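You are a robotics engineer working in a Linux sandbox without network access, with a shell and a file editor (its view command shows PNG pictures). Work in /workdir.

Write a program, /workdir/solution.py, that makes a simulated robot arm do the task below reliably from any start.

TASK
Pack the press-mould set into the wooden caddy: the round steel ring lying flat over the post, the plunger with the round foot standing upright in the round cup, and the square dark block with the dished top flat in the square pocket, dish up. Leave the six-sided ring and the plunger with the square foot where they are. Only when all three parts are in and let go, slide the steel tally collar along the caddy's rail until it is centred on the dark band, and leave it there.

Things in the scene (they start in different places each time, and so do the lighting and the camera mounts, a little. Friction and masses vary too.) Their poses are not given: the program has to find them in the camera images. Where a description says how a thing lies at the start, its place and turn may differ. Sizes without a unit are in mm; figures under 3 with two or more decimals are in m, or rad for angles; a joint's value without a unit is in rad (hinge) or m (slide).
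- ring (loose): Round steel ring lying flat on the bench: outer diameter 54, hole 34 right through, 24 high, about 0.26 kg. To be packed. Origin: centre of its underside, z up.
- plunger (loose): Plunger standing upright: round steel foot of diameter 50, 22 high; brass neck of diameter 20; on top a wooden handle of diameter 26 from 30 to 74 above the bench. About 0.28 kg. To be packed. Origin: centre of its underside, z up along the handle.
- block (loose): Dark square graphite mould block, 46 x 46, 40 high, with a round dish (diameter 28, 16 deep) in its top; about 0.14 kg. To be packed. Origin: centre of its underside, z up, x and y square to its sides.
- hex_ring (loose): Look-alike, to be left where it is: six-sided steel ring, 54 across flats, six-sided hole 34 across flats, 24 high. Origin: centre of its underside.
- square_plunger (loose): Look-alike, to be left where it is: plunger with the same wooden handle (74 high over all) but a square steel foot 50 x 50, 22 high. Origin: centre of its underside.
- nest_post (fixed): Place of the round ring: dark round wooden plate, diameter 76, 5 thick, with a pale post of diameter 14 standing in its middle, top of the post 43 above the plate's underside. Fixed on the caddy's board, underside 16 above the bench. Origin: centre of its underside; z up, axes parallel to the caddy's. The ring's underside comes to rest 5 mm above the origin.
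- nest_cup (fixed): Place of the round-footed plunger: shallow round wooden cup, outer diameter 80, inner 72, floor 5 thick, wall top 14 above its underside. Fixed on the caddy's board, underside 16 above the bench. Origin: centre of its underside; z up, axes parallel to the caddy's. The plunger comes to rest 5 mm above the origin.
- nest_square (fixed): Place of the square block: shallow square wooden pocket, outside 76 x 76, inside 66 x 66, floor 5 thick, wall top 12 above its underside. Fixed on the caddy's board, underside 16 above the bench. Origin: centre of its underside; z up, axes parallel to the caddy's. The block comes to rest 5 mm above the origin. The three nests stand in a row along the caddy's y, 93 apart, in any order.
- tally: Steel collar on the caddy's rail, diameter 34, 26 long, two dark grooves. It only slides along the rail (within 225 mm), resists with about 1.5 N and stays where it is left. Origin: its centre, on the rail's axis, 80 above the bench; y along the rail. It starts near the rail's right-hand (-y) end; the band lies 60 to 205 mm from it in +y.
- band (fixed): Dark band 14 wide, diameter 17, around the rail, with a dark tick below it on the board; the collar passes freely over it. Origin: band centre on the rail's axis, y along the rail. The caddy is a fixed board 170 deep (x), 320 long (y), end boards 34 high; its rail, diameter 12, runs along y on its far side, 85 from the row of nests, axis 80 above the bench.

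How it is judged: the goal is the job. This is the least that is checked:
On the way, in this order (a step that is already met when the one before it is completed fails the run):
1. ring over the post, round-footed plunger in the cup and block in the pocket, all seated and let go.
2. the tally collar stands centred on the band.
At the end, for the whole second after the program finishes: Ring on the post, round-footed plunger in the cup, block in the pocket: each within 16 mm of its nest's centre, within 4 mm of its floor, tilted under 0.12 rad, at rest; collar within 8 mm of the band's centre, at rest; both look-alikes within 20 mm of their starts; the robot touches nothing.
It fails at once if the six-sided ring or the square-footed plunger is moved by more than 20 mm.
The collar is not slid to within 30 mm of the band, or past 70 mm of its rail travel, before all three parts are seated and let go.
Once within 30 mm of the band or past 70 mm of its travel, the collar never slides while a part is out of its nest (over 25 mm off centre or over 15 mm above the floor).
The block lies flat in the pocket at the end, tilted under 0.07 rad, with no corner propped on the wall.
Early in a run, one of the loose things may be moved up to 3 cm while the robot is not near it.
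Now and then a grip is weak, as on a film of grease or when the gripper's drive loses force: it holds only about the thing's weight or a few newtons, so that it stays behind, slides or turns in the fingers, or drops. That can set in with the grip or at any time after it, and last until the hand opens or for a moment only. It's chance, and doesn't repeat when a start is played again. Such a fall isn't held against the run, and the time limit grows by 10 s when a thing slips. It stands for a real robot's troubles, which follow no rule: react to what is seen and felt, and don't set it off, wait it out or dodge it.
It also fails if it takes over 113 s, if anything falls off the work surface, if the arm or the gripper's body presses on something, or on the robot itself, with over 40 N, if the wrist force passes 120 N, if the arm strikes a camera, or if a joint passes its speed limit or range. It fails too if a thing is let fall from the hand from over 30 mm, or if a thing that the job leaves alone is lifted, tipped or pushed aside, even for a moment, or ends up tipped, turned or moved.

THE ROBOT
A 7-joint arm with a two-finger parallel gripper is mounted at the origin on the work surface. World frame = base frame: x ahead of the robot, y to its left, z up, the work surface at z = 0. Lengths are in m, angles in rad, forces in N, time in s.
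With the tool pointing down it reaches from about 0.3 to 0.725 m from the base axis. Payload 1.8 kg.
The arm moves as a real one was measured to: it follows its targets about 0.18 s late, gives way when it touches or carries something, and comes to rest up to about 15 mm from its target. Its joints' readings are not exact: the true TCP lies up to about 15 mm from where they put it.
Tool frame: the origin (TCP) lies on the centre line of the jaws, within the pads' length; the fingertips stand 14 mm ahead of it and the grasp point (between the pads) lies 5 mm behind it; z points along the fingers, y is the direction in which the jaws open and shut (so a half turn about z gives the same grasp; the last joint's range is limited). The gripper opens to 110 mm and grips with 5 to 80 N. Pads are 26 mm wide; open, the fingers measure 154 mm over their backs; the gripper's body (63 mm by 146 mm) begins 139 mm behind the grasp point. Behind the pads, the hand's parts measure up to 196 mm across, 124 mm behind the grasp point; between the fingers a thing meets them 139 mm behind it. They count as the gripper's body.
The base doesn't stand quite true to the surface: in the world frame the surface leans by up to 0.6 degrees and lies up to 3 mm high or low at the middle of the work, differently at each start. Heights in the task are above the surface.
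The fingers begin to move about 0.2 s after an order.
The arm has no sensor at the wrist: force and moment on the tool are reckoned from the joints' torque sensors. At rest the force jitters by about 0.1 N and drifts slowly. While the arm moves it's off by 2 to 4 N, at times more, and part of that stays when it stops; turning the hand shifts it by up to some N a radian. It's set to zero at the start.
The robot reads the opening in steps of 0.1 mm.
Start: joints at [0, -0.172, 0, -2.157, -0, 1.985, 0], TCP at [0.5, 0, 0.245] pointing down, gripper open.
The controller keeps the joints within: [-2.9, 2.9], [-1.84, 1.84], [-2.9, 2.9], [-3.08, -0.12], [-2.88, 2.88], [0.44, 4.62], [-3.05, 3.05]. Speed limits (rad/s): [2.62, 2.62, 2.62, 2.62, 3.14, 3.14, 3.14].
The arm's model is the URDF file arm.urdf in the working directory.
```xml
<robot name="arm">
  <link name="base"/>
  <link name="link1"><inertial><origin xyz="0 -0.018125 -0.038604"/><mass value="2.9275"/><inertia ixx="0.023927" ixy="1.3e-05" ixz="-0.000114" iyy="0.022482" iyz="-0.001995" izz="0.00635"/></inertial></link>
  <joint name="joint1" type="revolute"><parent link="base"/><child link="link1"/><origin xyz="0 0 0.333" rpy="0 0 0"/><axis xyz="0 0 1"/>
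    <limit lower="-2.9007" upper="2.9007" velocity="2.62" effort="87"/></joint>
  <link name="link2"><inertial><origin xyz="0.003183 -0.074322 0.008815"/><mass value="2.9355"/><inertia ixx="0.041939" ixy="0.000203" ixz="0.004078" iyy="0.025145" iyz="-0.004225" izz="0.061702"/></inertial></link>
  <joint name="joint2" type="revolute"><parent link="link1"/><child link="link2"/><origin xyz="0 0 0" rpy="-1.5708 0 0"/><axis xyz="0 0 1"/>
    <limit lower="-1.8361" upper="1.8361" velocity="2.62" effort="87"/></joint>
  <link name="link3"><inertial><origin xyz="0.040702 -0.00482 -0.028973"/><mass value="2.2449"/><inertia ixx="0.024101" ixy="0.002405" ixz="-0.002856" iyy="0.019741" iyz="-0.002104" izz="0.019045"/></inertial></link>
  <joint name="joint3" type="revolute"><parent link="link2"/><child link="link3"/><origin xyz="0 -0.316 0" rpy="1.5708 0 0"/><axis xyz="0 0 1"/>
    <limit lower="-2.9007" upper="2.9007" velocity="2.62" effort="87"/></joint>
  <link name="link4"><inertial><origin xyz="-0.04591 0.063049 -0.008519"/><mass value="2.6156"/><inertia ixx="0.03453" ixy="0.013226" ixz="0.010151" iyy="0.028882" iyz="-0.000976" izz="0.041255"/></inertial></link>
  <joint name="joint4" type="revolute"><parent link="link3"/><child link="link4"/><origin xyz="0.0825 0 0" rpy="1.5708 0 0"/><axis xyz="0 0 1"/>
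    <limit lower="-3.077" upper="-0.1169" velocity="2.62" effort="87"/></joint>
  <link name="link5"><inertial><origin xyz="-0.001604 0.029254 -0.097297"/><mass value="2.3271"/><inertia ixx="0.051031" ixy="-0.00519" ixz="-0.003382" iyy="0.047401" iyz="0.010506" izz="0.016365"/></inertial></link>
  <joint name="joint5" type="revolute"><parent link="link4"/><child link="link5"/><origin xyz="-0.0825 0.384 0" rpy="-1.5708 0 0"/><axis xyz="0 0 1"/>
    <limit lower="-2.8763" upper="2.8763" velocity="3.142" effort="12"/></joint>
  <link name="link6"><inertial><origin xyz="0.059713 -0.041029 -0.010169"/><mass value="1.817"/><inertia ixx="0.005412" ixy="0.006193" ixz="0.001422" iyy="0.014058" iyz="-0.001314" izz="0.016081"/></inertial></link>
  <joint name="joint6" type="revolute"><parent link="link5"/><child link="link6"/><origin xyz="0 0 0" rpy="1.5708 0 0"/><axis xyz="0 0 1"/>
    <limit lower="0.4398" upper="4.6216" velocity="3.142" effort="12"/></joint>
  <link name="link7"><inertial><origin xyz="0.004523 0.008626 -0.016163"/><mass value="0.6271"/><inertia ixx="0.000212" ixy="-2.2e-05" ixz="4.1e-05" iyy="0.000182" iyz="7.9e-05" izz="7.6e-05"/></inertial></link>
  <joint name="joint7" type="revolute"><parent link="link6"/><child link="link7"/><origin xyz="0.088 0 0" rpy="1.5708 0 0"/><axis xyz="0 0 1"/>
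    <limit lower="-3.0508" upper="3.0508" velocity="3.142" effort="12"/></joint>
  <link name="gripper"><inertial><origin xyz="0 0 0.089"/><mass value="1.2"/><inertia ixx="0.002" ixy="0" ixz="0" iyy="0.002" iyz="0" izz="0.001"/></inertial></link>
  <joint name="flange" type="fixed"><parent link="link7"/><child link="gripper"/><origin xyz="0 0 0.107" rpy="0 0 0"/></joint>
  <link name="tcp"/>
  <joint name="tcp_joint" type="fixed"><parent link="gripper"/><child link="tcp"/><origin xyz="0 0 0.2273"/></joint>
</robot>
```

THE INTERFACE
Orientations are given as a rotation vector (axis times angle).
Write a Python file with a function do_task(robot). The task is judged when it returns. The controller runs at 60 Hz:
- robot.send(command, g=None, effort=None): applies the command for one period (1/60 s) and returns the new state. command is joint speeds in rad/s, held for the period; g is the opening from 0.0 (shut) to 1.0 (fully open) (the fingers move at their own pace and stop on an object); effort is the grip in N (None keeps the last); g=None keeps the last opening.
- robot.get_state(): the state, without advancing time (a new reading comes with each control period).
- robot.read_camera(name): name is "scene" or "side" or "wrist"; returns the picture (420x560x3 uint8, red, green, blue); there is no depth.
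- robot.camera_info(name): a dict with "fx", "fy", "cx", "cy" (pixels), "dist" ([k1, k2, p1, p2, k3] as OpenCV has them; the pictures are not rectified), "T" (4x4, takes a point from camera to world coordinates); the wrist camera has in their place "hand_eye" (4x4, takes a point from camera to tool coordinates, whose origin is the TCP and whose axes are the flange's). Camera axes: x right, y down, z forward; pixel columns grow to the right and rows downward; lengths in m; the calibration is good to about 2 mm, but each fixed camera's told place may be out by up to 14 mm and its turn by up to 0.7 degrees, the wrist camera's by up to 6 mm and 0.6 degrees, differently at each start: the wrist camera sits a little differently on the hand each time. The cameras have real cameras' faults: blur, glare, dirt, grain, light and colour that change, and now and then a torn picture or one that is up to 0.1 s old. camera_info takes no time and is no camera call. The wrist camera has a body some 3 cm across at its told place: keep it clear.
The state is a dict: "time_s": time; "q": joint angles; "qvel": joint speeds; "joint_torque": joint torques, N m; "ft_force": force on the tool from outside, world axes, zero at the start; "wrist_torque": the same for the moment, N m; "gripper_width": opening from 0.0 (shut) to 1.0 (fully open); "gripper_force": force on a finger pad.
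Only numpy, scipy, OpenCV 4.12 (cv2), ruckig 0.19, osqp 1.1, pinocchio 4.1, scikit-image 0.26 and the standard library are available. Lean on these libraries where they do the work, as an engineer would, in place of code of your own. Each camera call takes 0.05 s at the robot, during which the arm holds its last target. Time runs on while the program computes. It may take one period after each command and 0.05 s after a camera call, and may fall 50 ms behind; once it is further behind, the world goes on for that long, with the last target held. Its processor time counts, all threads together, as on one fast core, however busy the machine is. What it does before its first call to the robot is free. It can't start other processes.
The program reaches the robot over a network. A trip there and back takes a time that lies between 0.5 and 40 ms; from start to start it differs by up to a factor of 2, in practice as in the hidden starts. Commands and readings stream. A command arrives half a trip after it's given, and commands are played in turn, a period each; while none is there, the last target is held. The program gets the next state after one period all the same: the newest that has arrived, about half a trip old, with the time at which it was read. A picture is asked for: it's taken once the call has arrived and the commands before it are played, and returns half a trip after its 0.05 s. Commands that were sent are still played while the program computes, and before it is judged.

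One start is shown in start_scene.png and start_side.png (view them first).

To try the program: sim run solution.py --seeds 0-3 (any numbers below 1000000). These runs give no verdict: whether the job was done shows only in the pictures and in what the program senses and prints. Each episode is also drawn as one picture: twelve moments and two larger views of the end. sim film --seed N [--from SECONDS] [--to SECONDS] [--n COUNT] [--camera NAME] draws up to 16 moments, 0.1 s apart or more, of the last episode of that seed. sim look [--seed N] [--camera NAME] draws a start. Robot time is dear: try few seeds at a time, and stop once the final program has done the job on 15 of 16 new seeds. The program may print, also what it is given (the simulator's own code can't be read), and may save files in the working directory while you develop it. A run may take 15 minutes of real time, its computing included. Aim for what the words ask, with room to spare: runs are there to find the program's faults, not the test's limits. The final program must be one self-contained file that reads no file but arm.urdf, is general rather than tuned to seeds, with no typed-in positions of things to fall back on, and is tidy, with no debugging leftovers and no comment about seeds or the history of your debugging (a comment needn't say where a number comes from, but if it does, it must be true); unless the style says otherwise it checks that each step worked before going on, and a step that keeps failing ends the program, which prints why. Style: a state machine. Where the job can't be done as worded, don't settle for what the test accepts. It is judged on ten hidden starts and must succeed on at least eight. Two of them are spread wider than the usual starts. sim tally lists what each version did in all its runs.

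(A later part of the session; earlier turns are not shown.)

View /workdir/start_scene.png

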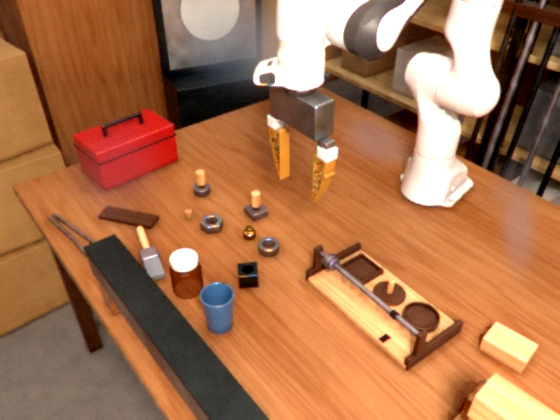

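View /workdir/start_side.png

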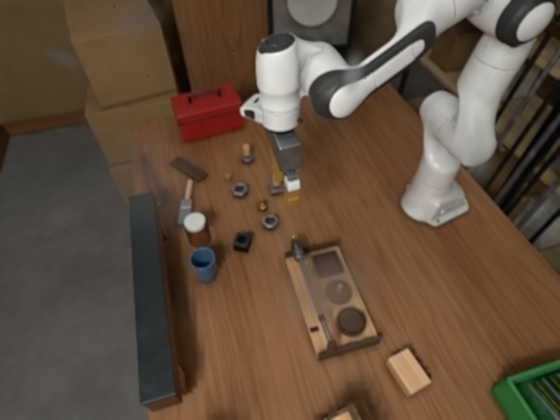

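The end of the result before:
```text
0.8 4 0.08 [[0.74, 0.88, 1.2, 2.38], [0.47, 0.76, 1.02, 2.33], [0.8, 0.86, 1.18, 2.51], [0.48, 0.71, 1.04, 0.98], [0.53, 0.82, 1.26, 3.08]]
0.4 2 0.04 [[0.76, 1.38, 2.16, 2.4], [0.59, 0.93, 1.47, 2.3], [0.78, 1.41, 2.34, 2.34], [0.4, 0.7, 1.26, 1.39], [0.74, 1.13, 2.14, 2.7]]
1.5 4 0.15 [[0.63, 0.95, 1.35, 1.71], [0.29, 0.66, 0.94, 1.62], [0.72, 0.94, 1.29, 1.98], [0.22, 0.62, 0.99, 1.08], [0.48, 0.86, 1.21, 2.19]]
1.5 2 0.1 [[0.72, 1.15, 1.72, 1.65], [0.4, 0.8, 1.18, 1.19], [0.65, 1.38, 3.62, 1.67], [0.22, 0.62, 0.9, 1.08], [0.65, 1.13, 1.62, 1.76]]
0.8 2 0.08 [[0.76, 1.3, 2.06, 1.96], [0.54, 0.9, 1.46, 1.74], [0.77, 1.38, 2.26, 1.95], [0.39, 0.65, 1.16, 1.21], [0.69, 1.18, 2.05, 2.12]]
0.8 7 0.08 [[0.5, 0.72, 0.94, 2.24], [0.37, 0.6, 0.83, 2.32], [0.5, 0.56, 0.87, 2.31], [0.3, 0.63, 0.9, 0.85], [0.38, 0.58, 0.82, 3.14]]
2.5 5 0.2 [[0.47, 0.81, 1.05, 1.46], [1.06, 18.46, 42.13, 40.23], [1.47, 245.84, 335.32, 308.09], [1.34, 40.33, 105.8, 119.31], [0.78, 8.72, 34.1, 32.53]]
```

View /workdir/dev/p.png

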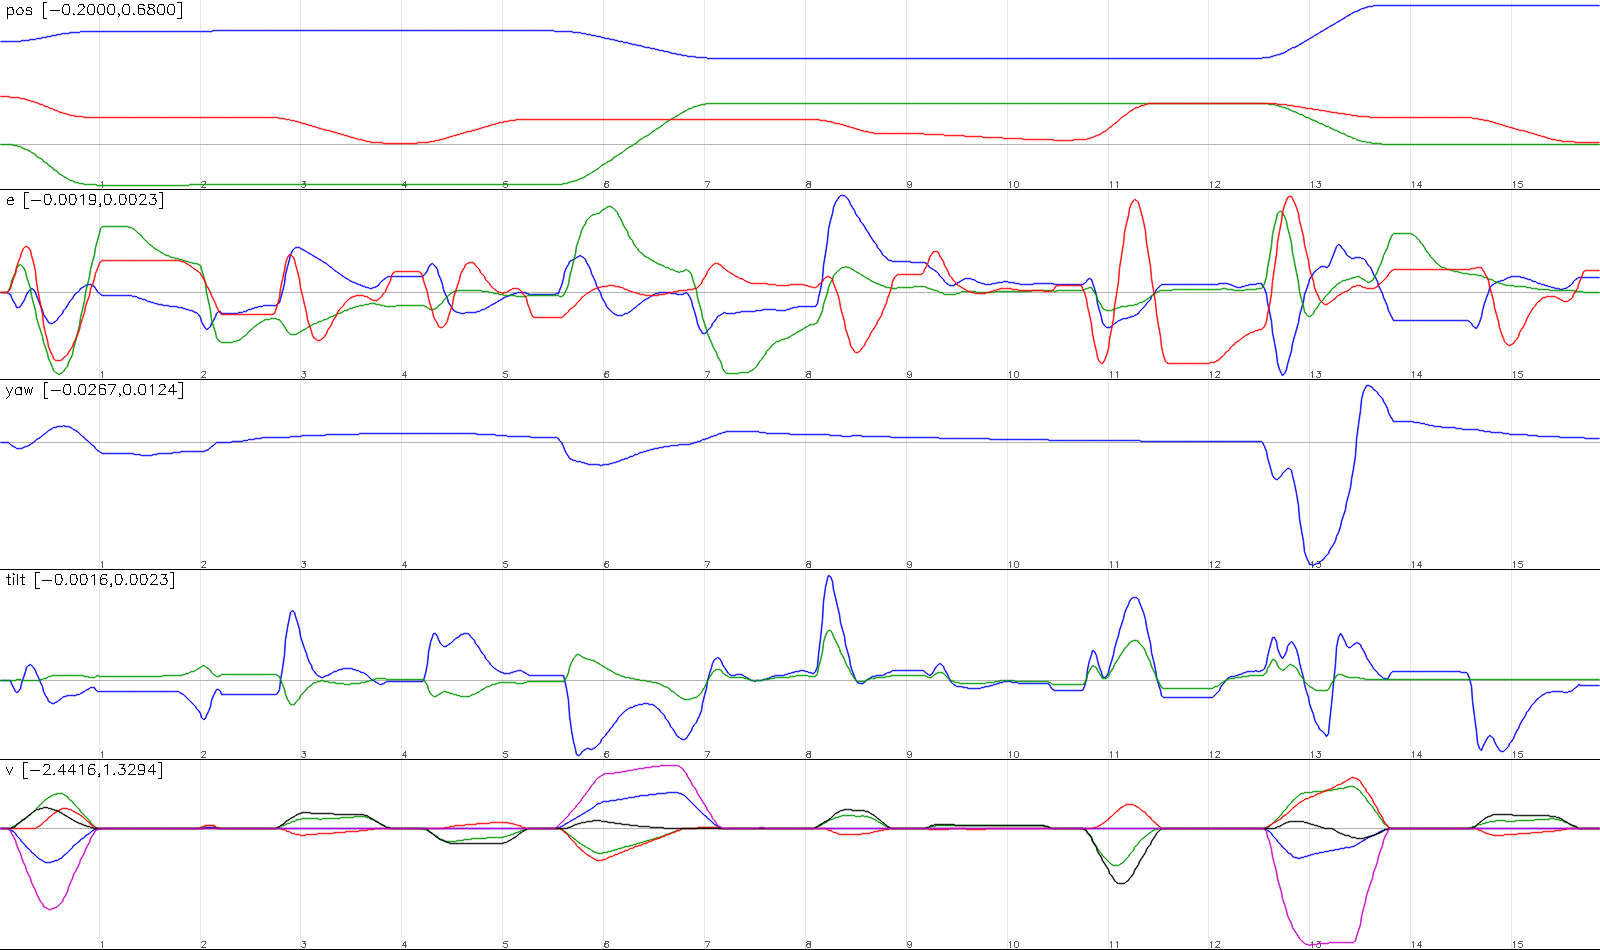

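```bash
cd /workdir; python3 - <<'EOF'
p='dev/src/1_arm.py';s=open(p).read()
s=s.replace("0.8, 4.0, 0.08","1.0, 6.0, 0.08")
s=s.replace("""            self.trim = np.clip(self.trim + self.GAIN_I * DT * np.clip(error, -0.01, 0.01),
                                -self.TRIM_LIMIT, self.TRIM_LIMIT)
""","""            learning = self.GAIN_I * DT / (1 + (np.abs(self.past[0][1]).max() / 0.25) ** 2)
            self.trim = np.clip(self.trim + learning * np.clip(error, -0.01, 0.01), -self.TRIM_LIMIT, self.TRIM_LIMIT)
""")
s=s.replace("""        length, turn = max(np.linalg.norm(step[:3]), 1e-5), max(abs(step[3]), 1e-4)
""","""        swing = bearing(pose) - bearing(self.goal)
        length, turn = max(np.linalg.norm(step[:3]), 1e-5), max(abs(step[3] - swing), 1e-4)
""")
open(p,'w').write(s)
p='dev/src/0_head.py';s=open(p).read()
s+='''def bearing(point):
    return np.arctan2(point[1], point[0])


'''
open(p,'w').write(s)
EOF
cat dev/src/0_head.py dev/src/1_arm.py > dev/collect2.py; cat >> dev/collect2.py <<'EOF'
import pickle,os
def do_task(robot):
    a=Arm(robot); shots=[]; log=[]
    t0=a._tick
    def tick(p=None):
        t0(p); log.append((a.goal.copy(),a.pose(),a.state,a.target.copy()))
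    a._tick=tick
    def shot(): shots.append((robot.read_camera('wrist'),a.tool(),a.state))
    shot()
    for p in [(.52,-.22,.28,0),(.38,-.22,.28,0),(.38,.02,.28,0),(.38,.24,.28,0),(.52,.15,.28,0),(.46,.2,.16,1.2),(.5,-.1,.14,-.8),(.55,-.15,.14,0.6)]:
        a.move(p); a.settle(0.003,0.2); a.rest(); shot()
    k=len([f for f in os.listdir('dev/data') if f[0]=='s'])
    pickle.dump((robot.camera_info('wrist'),log,shots),open(f'dev/data/s{k}_{os.getpid()}.pkl','wb')); print(k,os.getpid())
EOF
sim run dev/collect2.py --seeds 2-7; ls dev/data; python3 - <<'EOF'
import pickle,glob,sys,numpy as np,cv2
sys.path.insert(0,'dev')
from plot import *
f=sorted(glob.glob('dev/data/s*'))
info,log,shots=pickle.load(open(f[0],'rb'))
t=np.array([l[2]['time_s'] for l in log]);g=np.array([l[0] for l in log]);p=np.array([l[1] for l in log]);e=p-np.roll(g,4,0);e[:4]=0
plot(t,[('pos',g[:,:3].T),('e',e[:,:3].T),('yaw',[e[:,3]]),('v',np.array([l[2]['qvel'] for l in log]).T[[0,1,3,5,6]]),('F',np.array([l[2]['ft_force'] for l in log]).T)],'dev/p.png')
ims=[s[0][:,:,::-1] for s in pickle.load(open(f[3],'rb'))[2]]
cv2.imwrite('dev/m0.png',np.vstack([np.hstack(ims[i*3:i*3+3]) for i in range(3)]))
EOF
```

View /workdir/dev/p.png

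View /workdir/dev/m0.png

```text
seed 2: ran (11.8 s)
  peaks (forces smoothed over 0.04 s; joint_speed as a share of its limit): {'wrist_N': 2.95, 'joint_speed': 0.57}
  printed:
    1 6035
seed 3: ran (11.81 s)
  peaks (forces smoothed over 0.04 s; joint_speed as a share of its limit): {'wrist_N': 2.94, 'joint_speed': 0.57}
  printed:
    3 6038
seed 4: ran (11.81 s)
  peaks (forces smoothed over 0.04 s; joint_speed as a share of its limit): {'wrist_N': 2.95, 'joint_speed': 0.57}
  printed:
    0 6036
seed 5: ran (11.77 s)
  peaks (forces smoothed over 0.04 s; joint_speed as a share of its limit): {'wrist_N': 2.96, 'joint_speed': 0.57}
  printed:
    2 6037
seed 6: ran (11.77 s)
  peaks (forces smoothed over 0.04 s; joint_speed as a share of its limit): {'wrist_N': 2.94, 'joint_speed': 0.57}
  printed:
    5 8172
seed 7: ran (11.77 s)
  peaks (forces smoothed over 0.04 s; joint_speed as a share of its limit): {'wrist_N': 2.95, 'joint_speed': 0.57}
  printed:
    4 8175
seed 2 drawn, picture: /workdir/pics/film_8_2.png
seed 3 drawn, picture: /workdir/pics/film_8_3.png
seed 4 drawn, picture: /workdir/pics/film_8_4.png
seed 5 drawn, picture: /workdir/pics/film_8_5.png
seed 6 drawn, picture: /workdir/pics/film_8_6.png
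seed 7 drawn, picture: /workdir/pics/film_8_7.png
6 run
c0.pkl
c1.pkl
s0_6036.pkl
s1_6035.pkl
s2_6037.pkl
s3_6038.pkl
s4_8175.pkl
s5_8172.pkl
```

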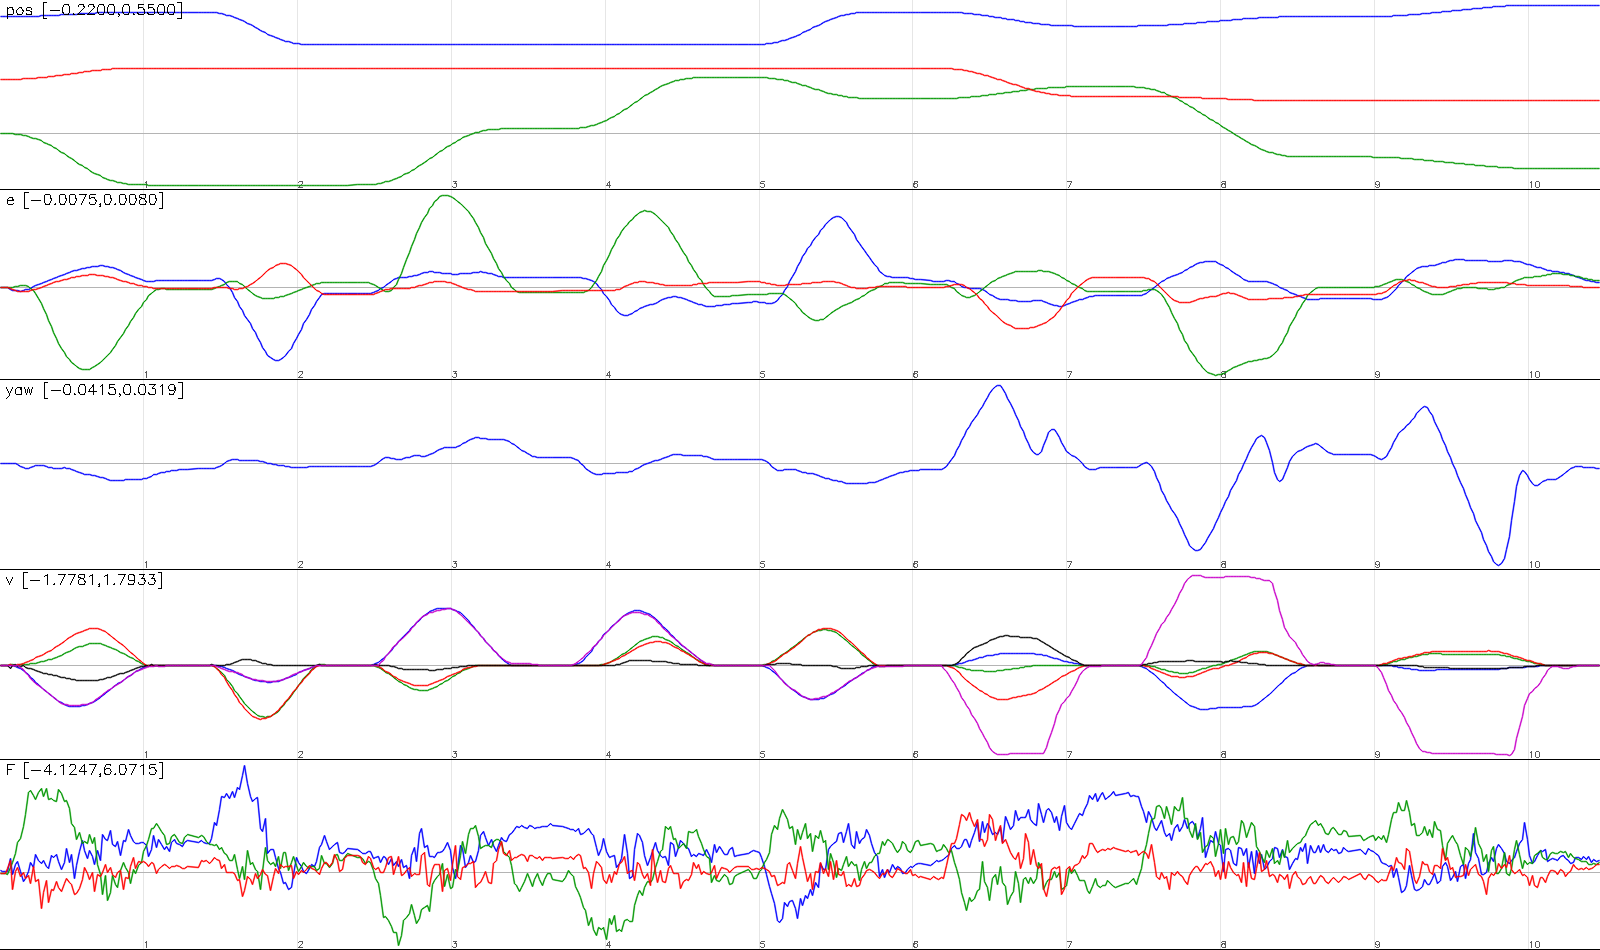

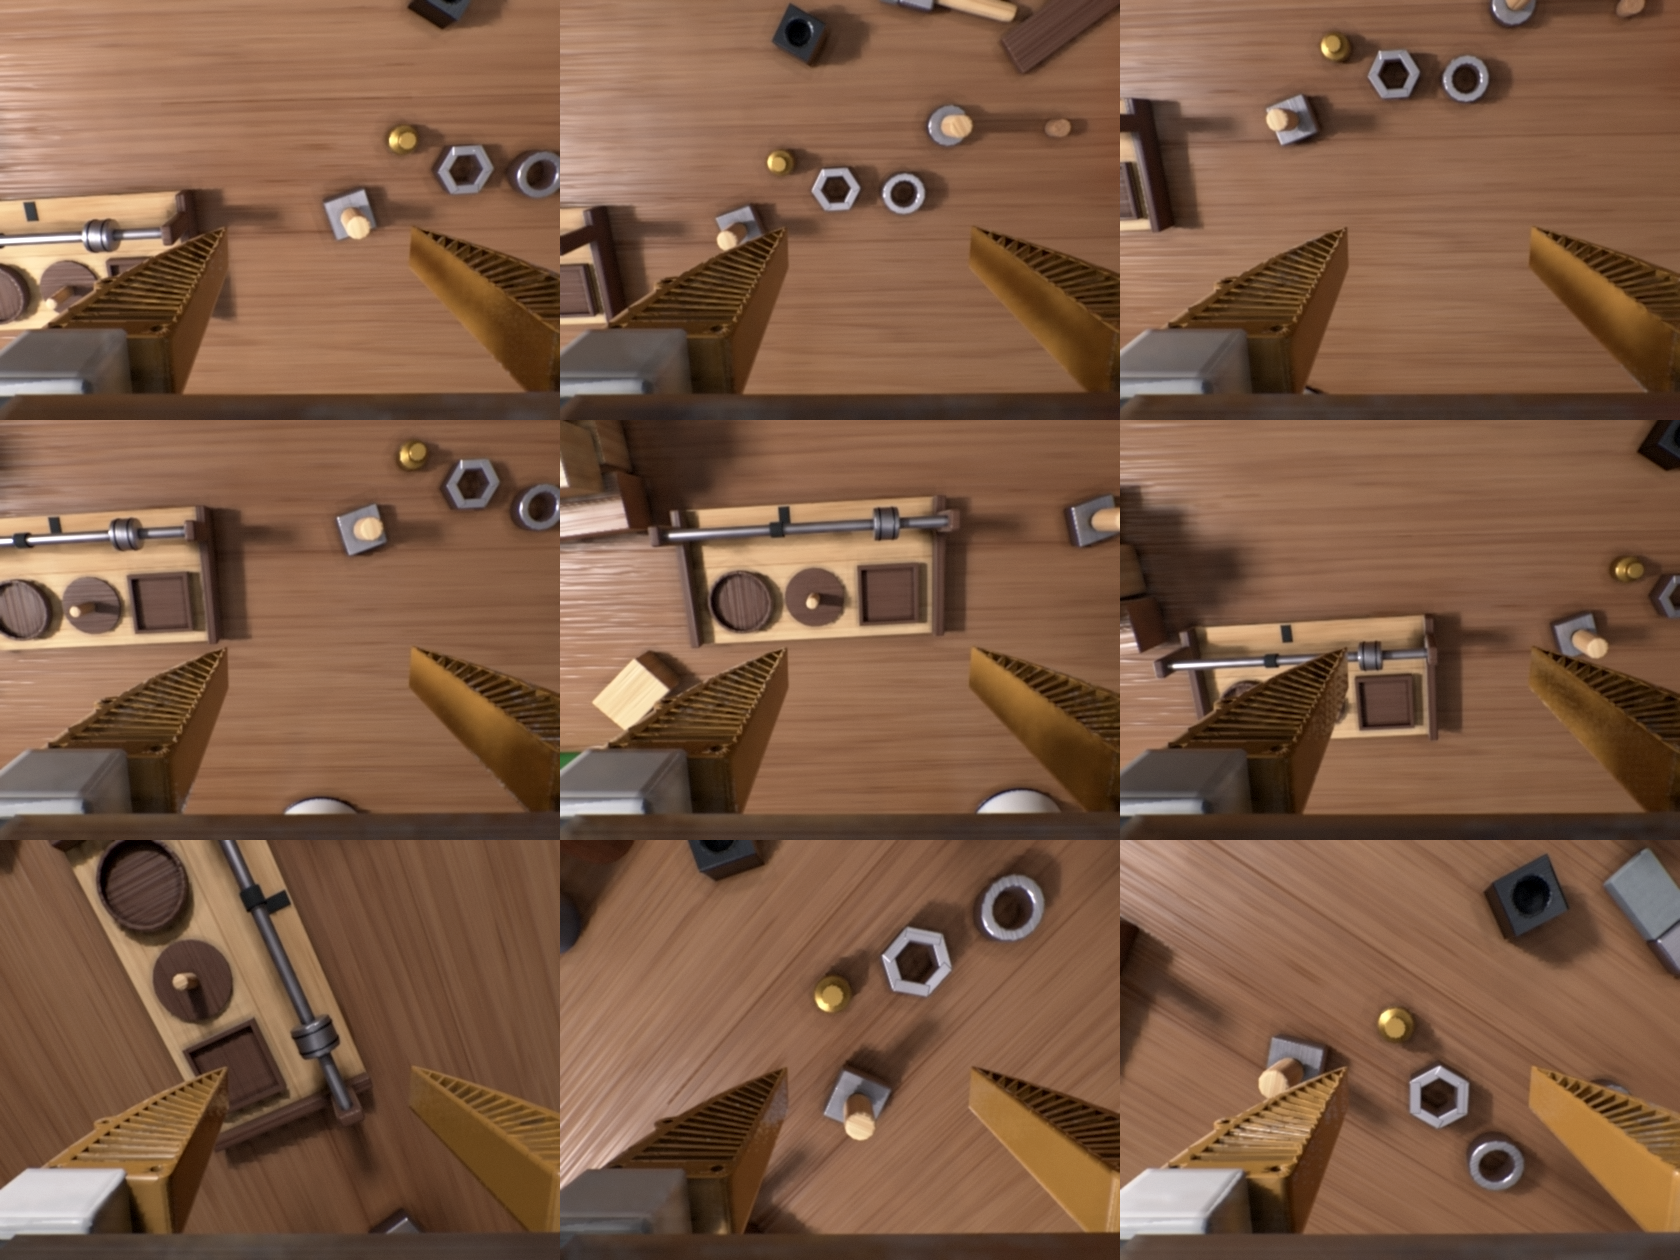

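```bash
cd /workdir; cat > dev/ortho.py <<'EOF'
import pickle,glob,numpy as np,cv2
f=sorted(glob.glob('dev/data/s*'))
info,log,shots=pickle.load(open(f[3],'rb'))
K=np.array([[info['fx'],0,info['cx']],[0,info['fy'],info['cy']],[0,0,1]])
im,tool,_=shots[4]; im=cv2.undistort(im,K,info['dist'])[:,:,::-1]; T=np.linalg.inv(tool@info['hand_eye'])
out=[]
for z in (.016,.034,.08):
    r=.00025; X,Y=np.meshgrid(.56-np.arange(880)*r,.46-np.arange(1600)*r,indexing='ij')
    P=np.stack([X,Y,X*0+z],-1)@T[:3,:3].T+T[:3,3]; uv=(P@K.T); uv=(uv[...,:2]/uv[...,2:]).astype(np.float32)
    o=cv2.remap(im,uv,None,cv2.INTER_CUBIC); out.append(o)
cv2.imwrite('dev/m0.png',np.vstack(out[::2]))
info,log,shots=pickle.load(open('dev/data/c1.pkl','rb'))
cv2.imwrite('dev/m1.png',np.vstack([cv2.resize(shots[7][1][110:370,:,::-1],None,fx=3,fy=3,interpolation=cv2.INTER_CUBIC),cv2.resize(pickle.load(open('dev/data/c0.pkl','rb'))[2][7][1][40:320,:,::-1],None,fx=3,fy=3,interpolation=cv2.INTER_CUBIC)]))
EOF
python3 dev/ortho.py
```

View /workdir/dev/m0.png

View /workdir/dev/m1.png

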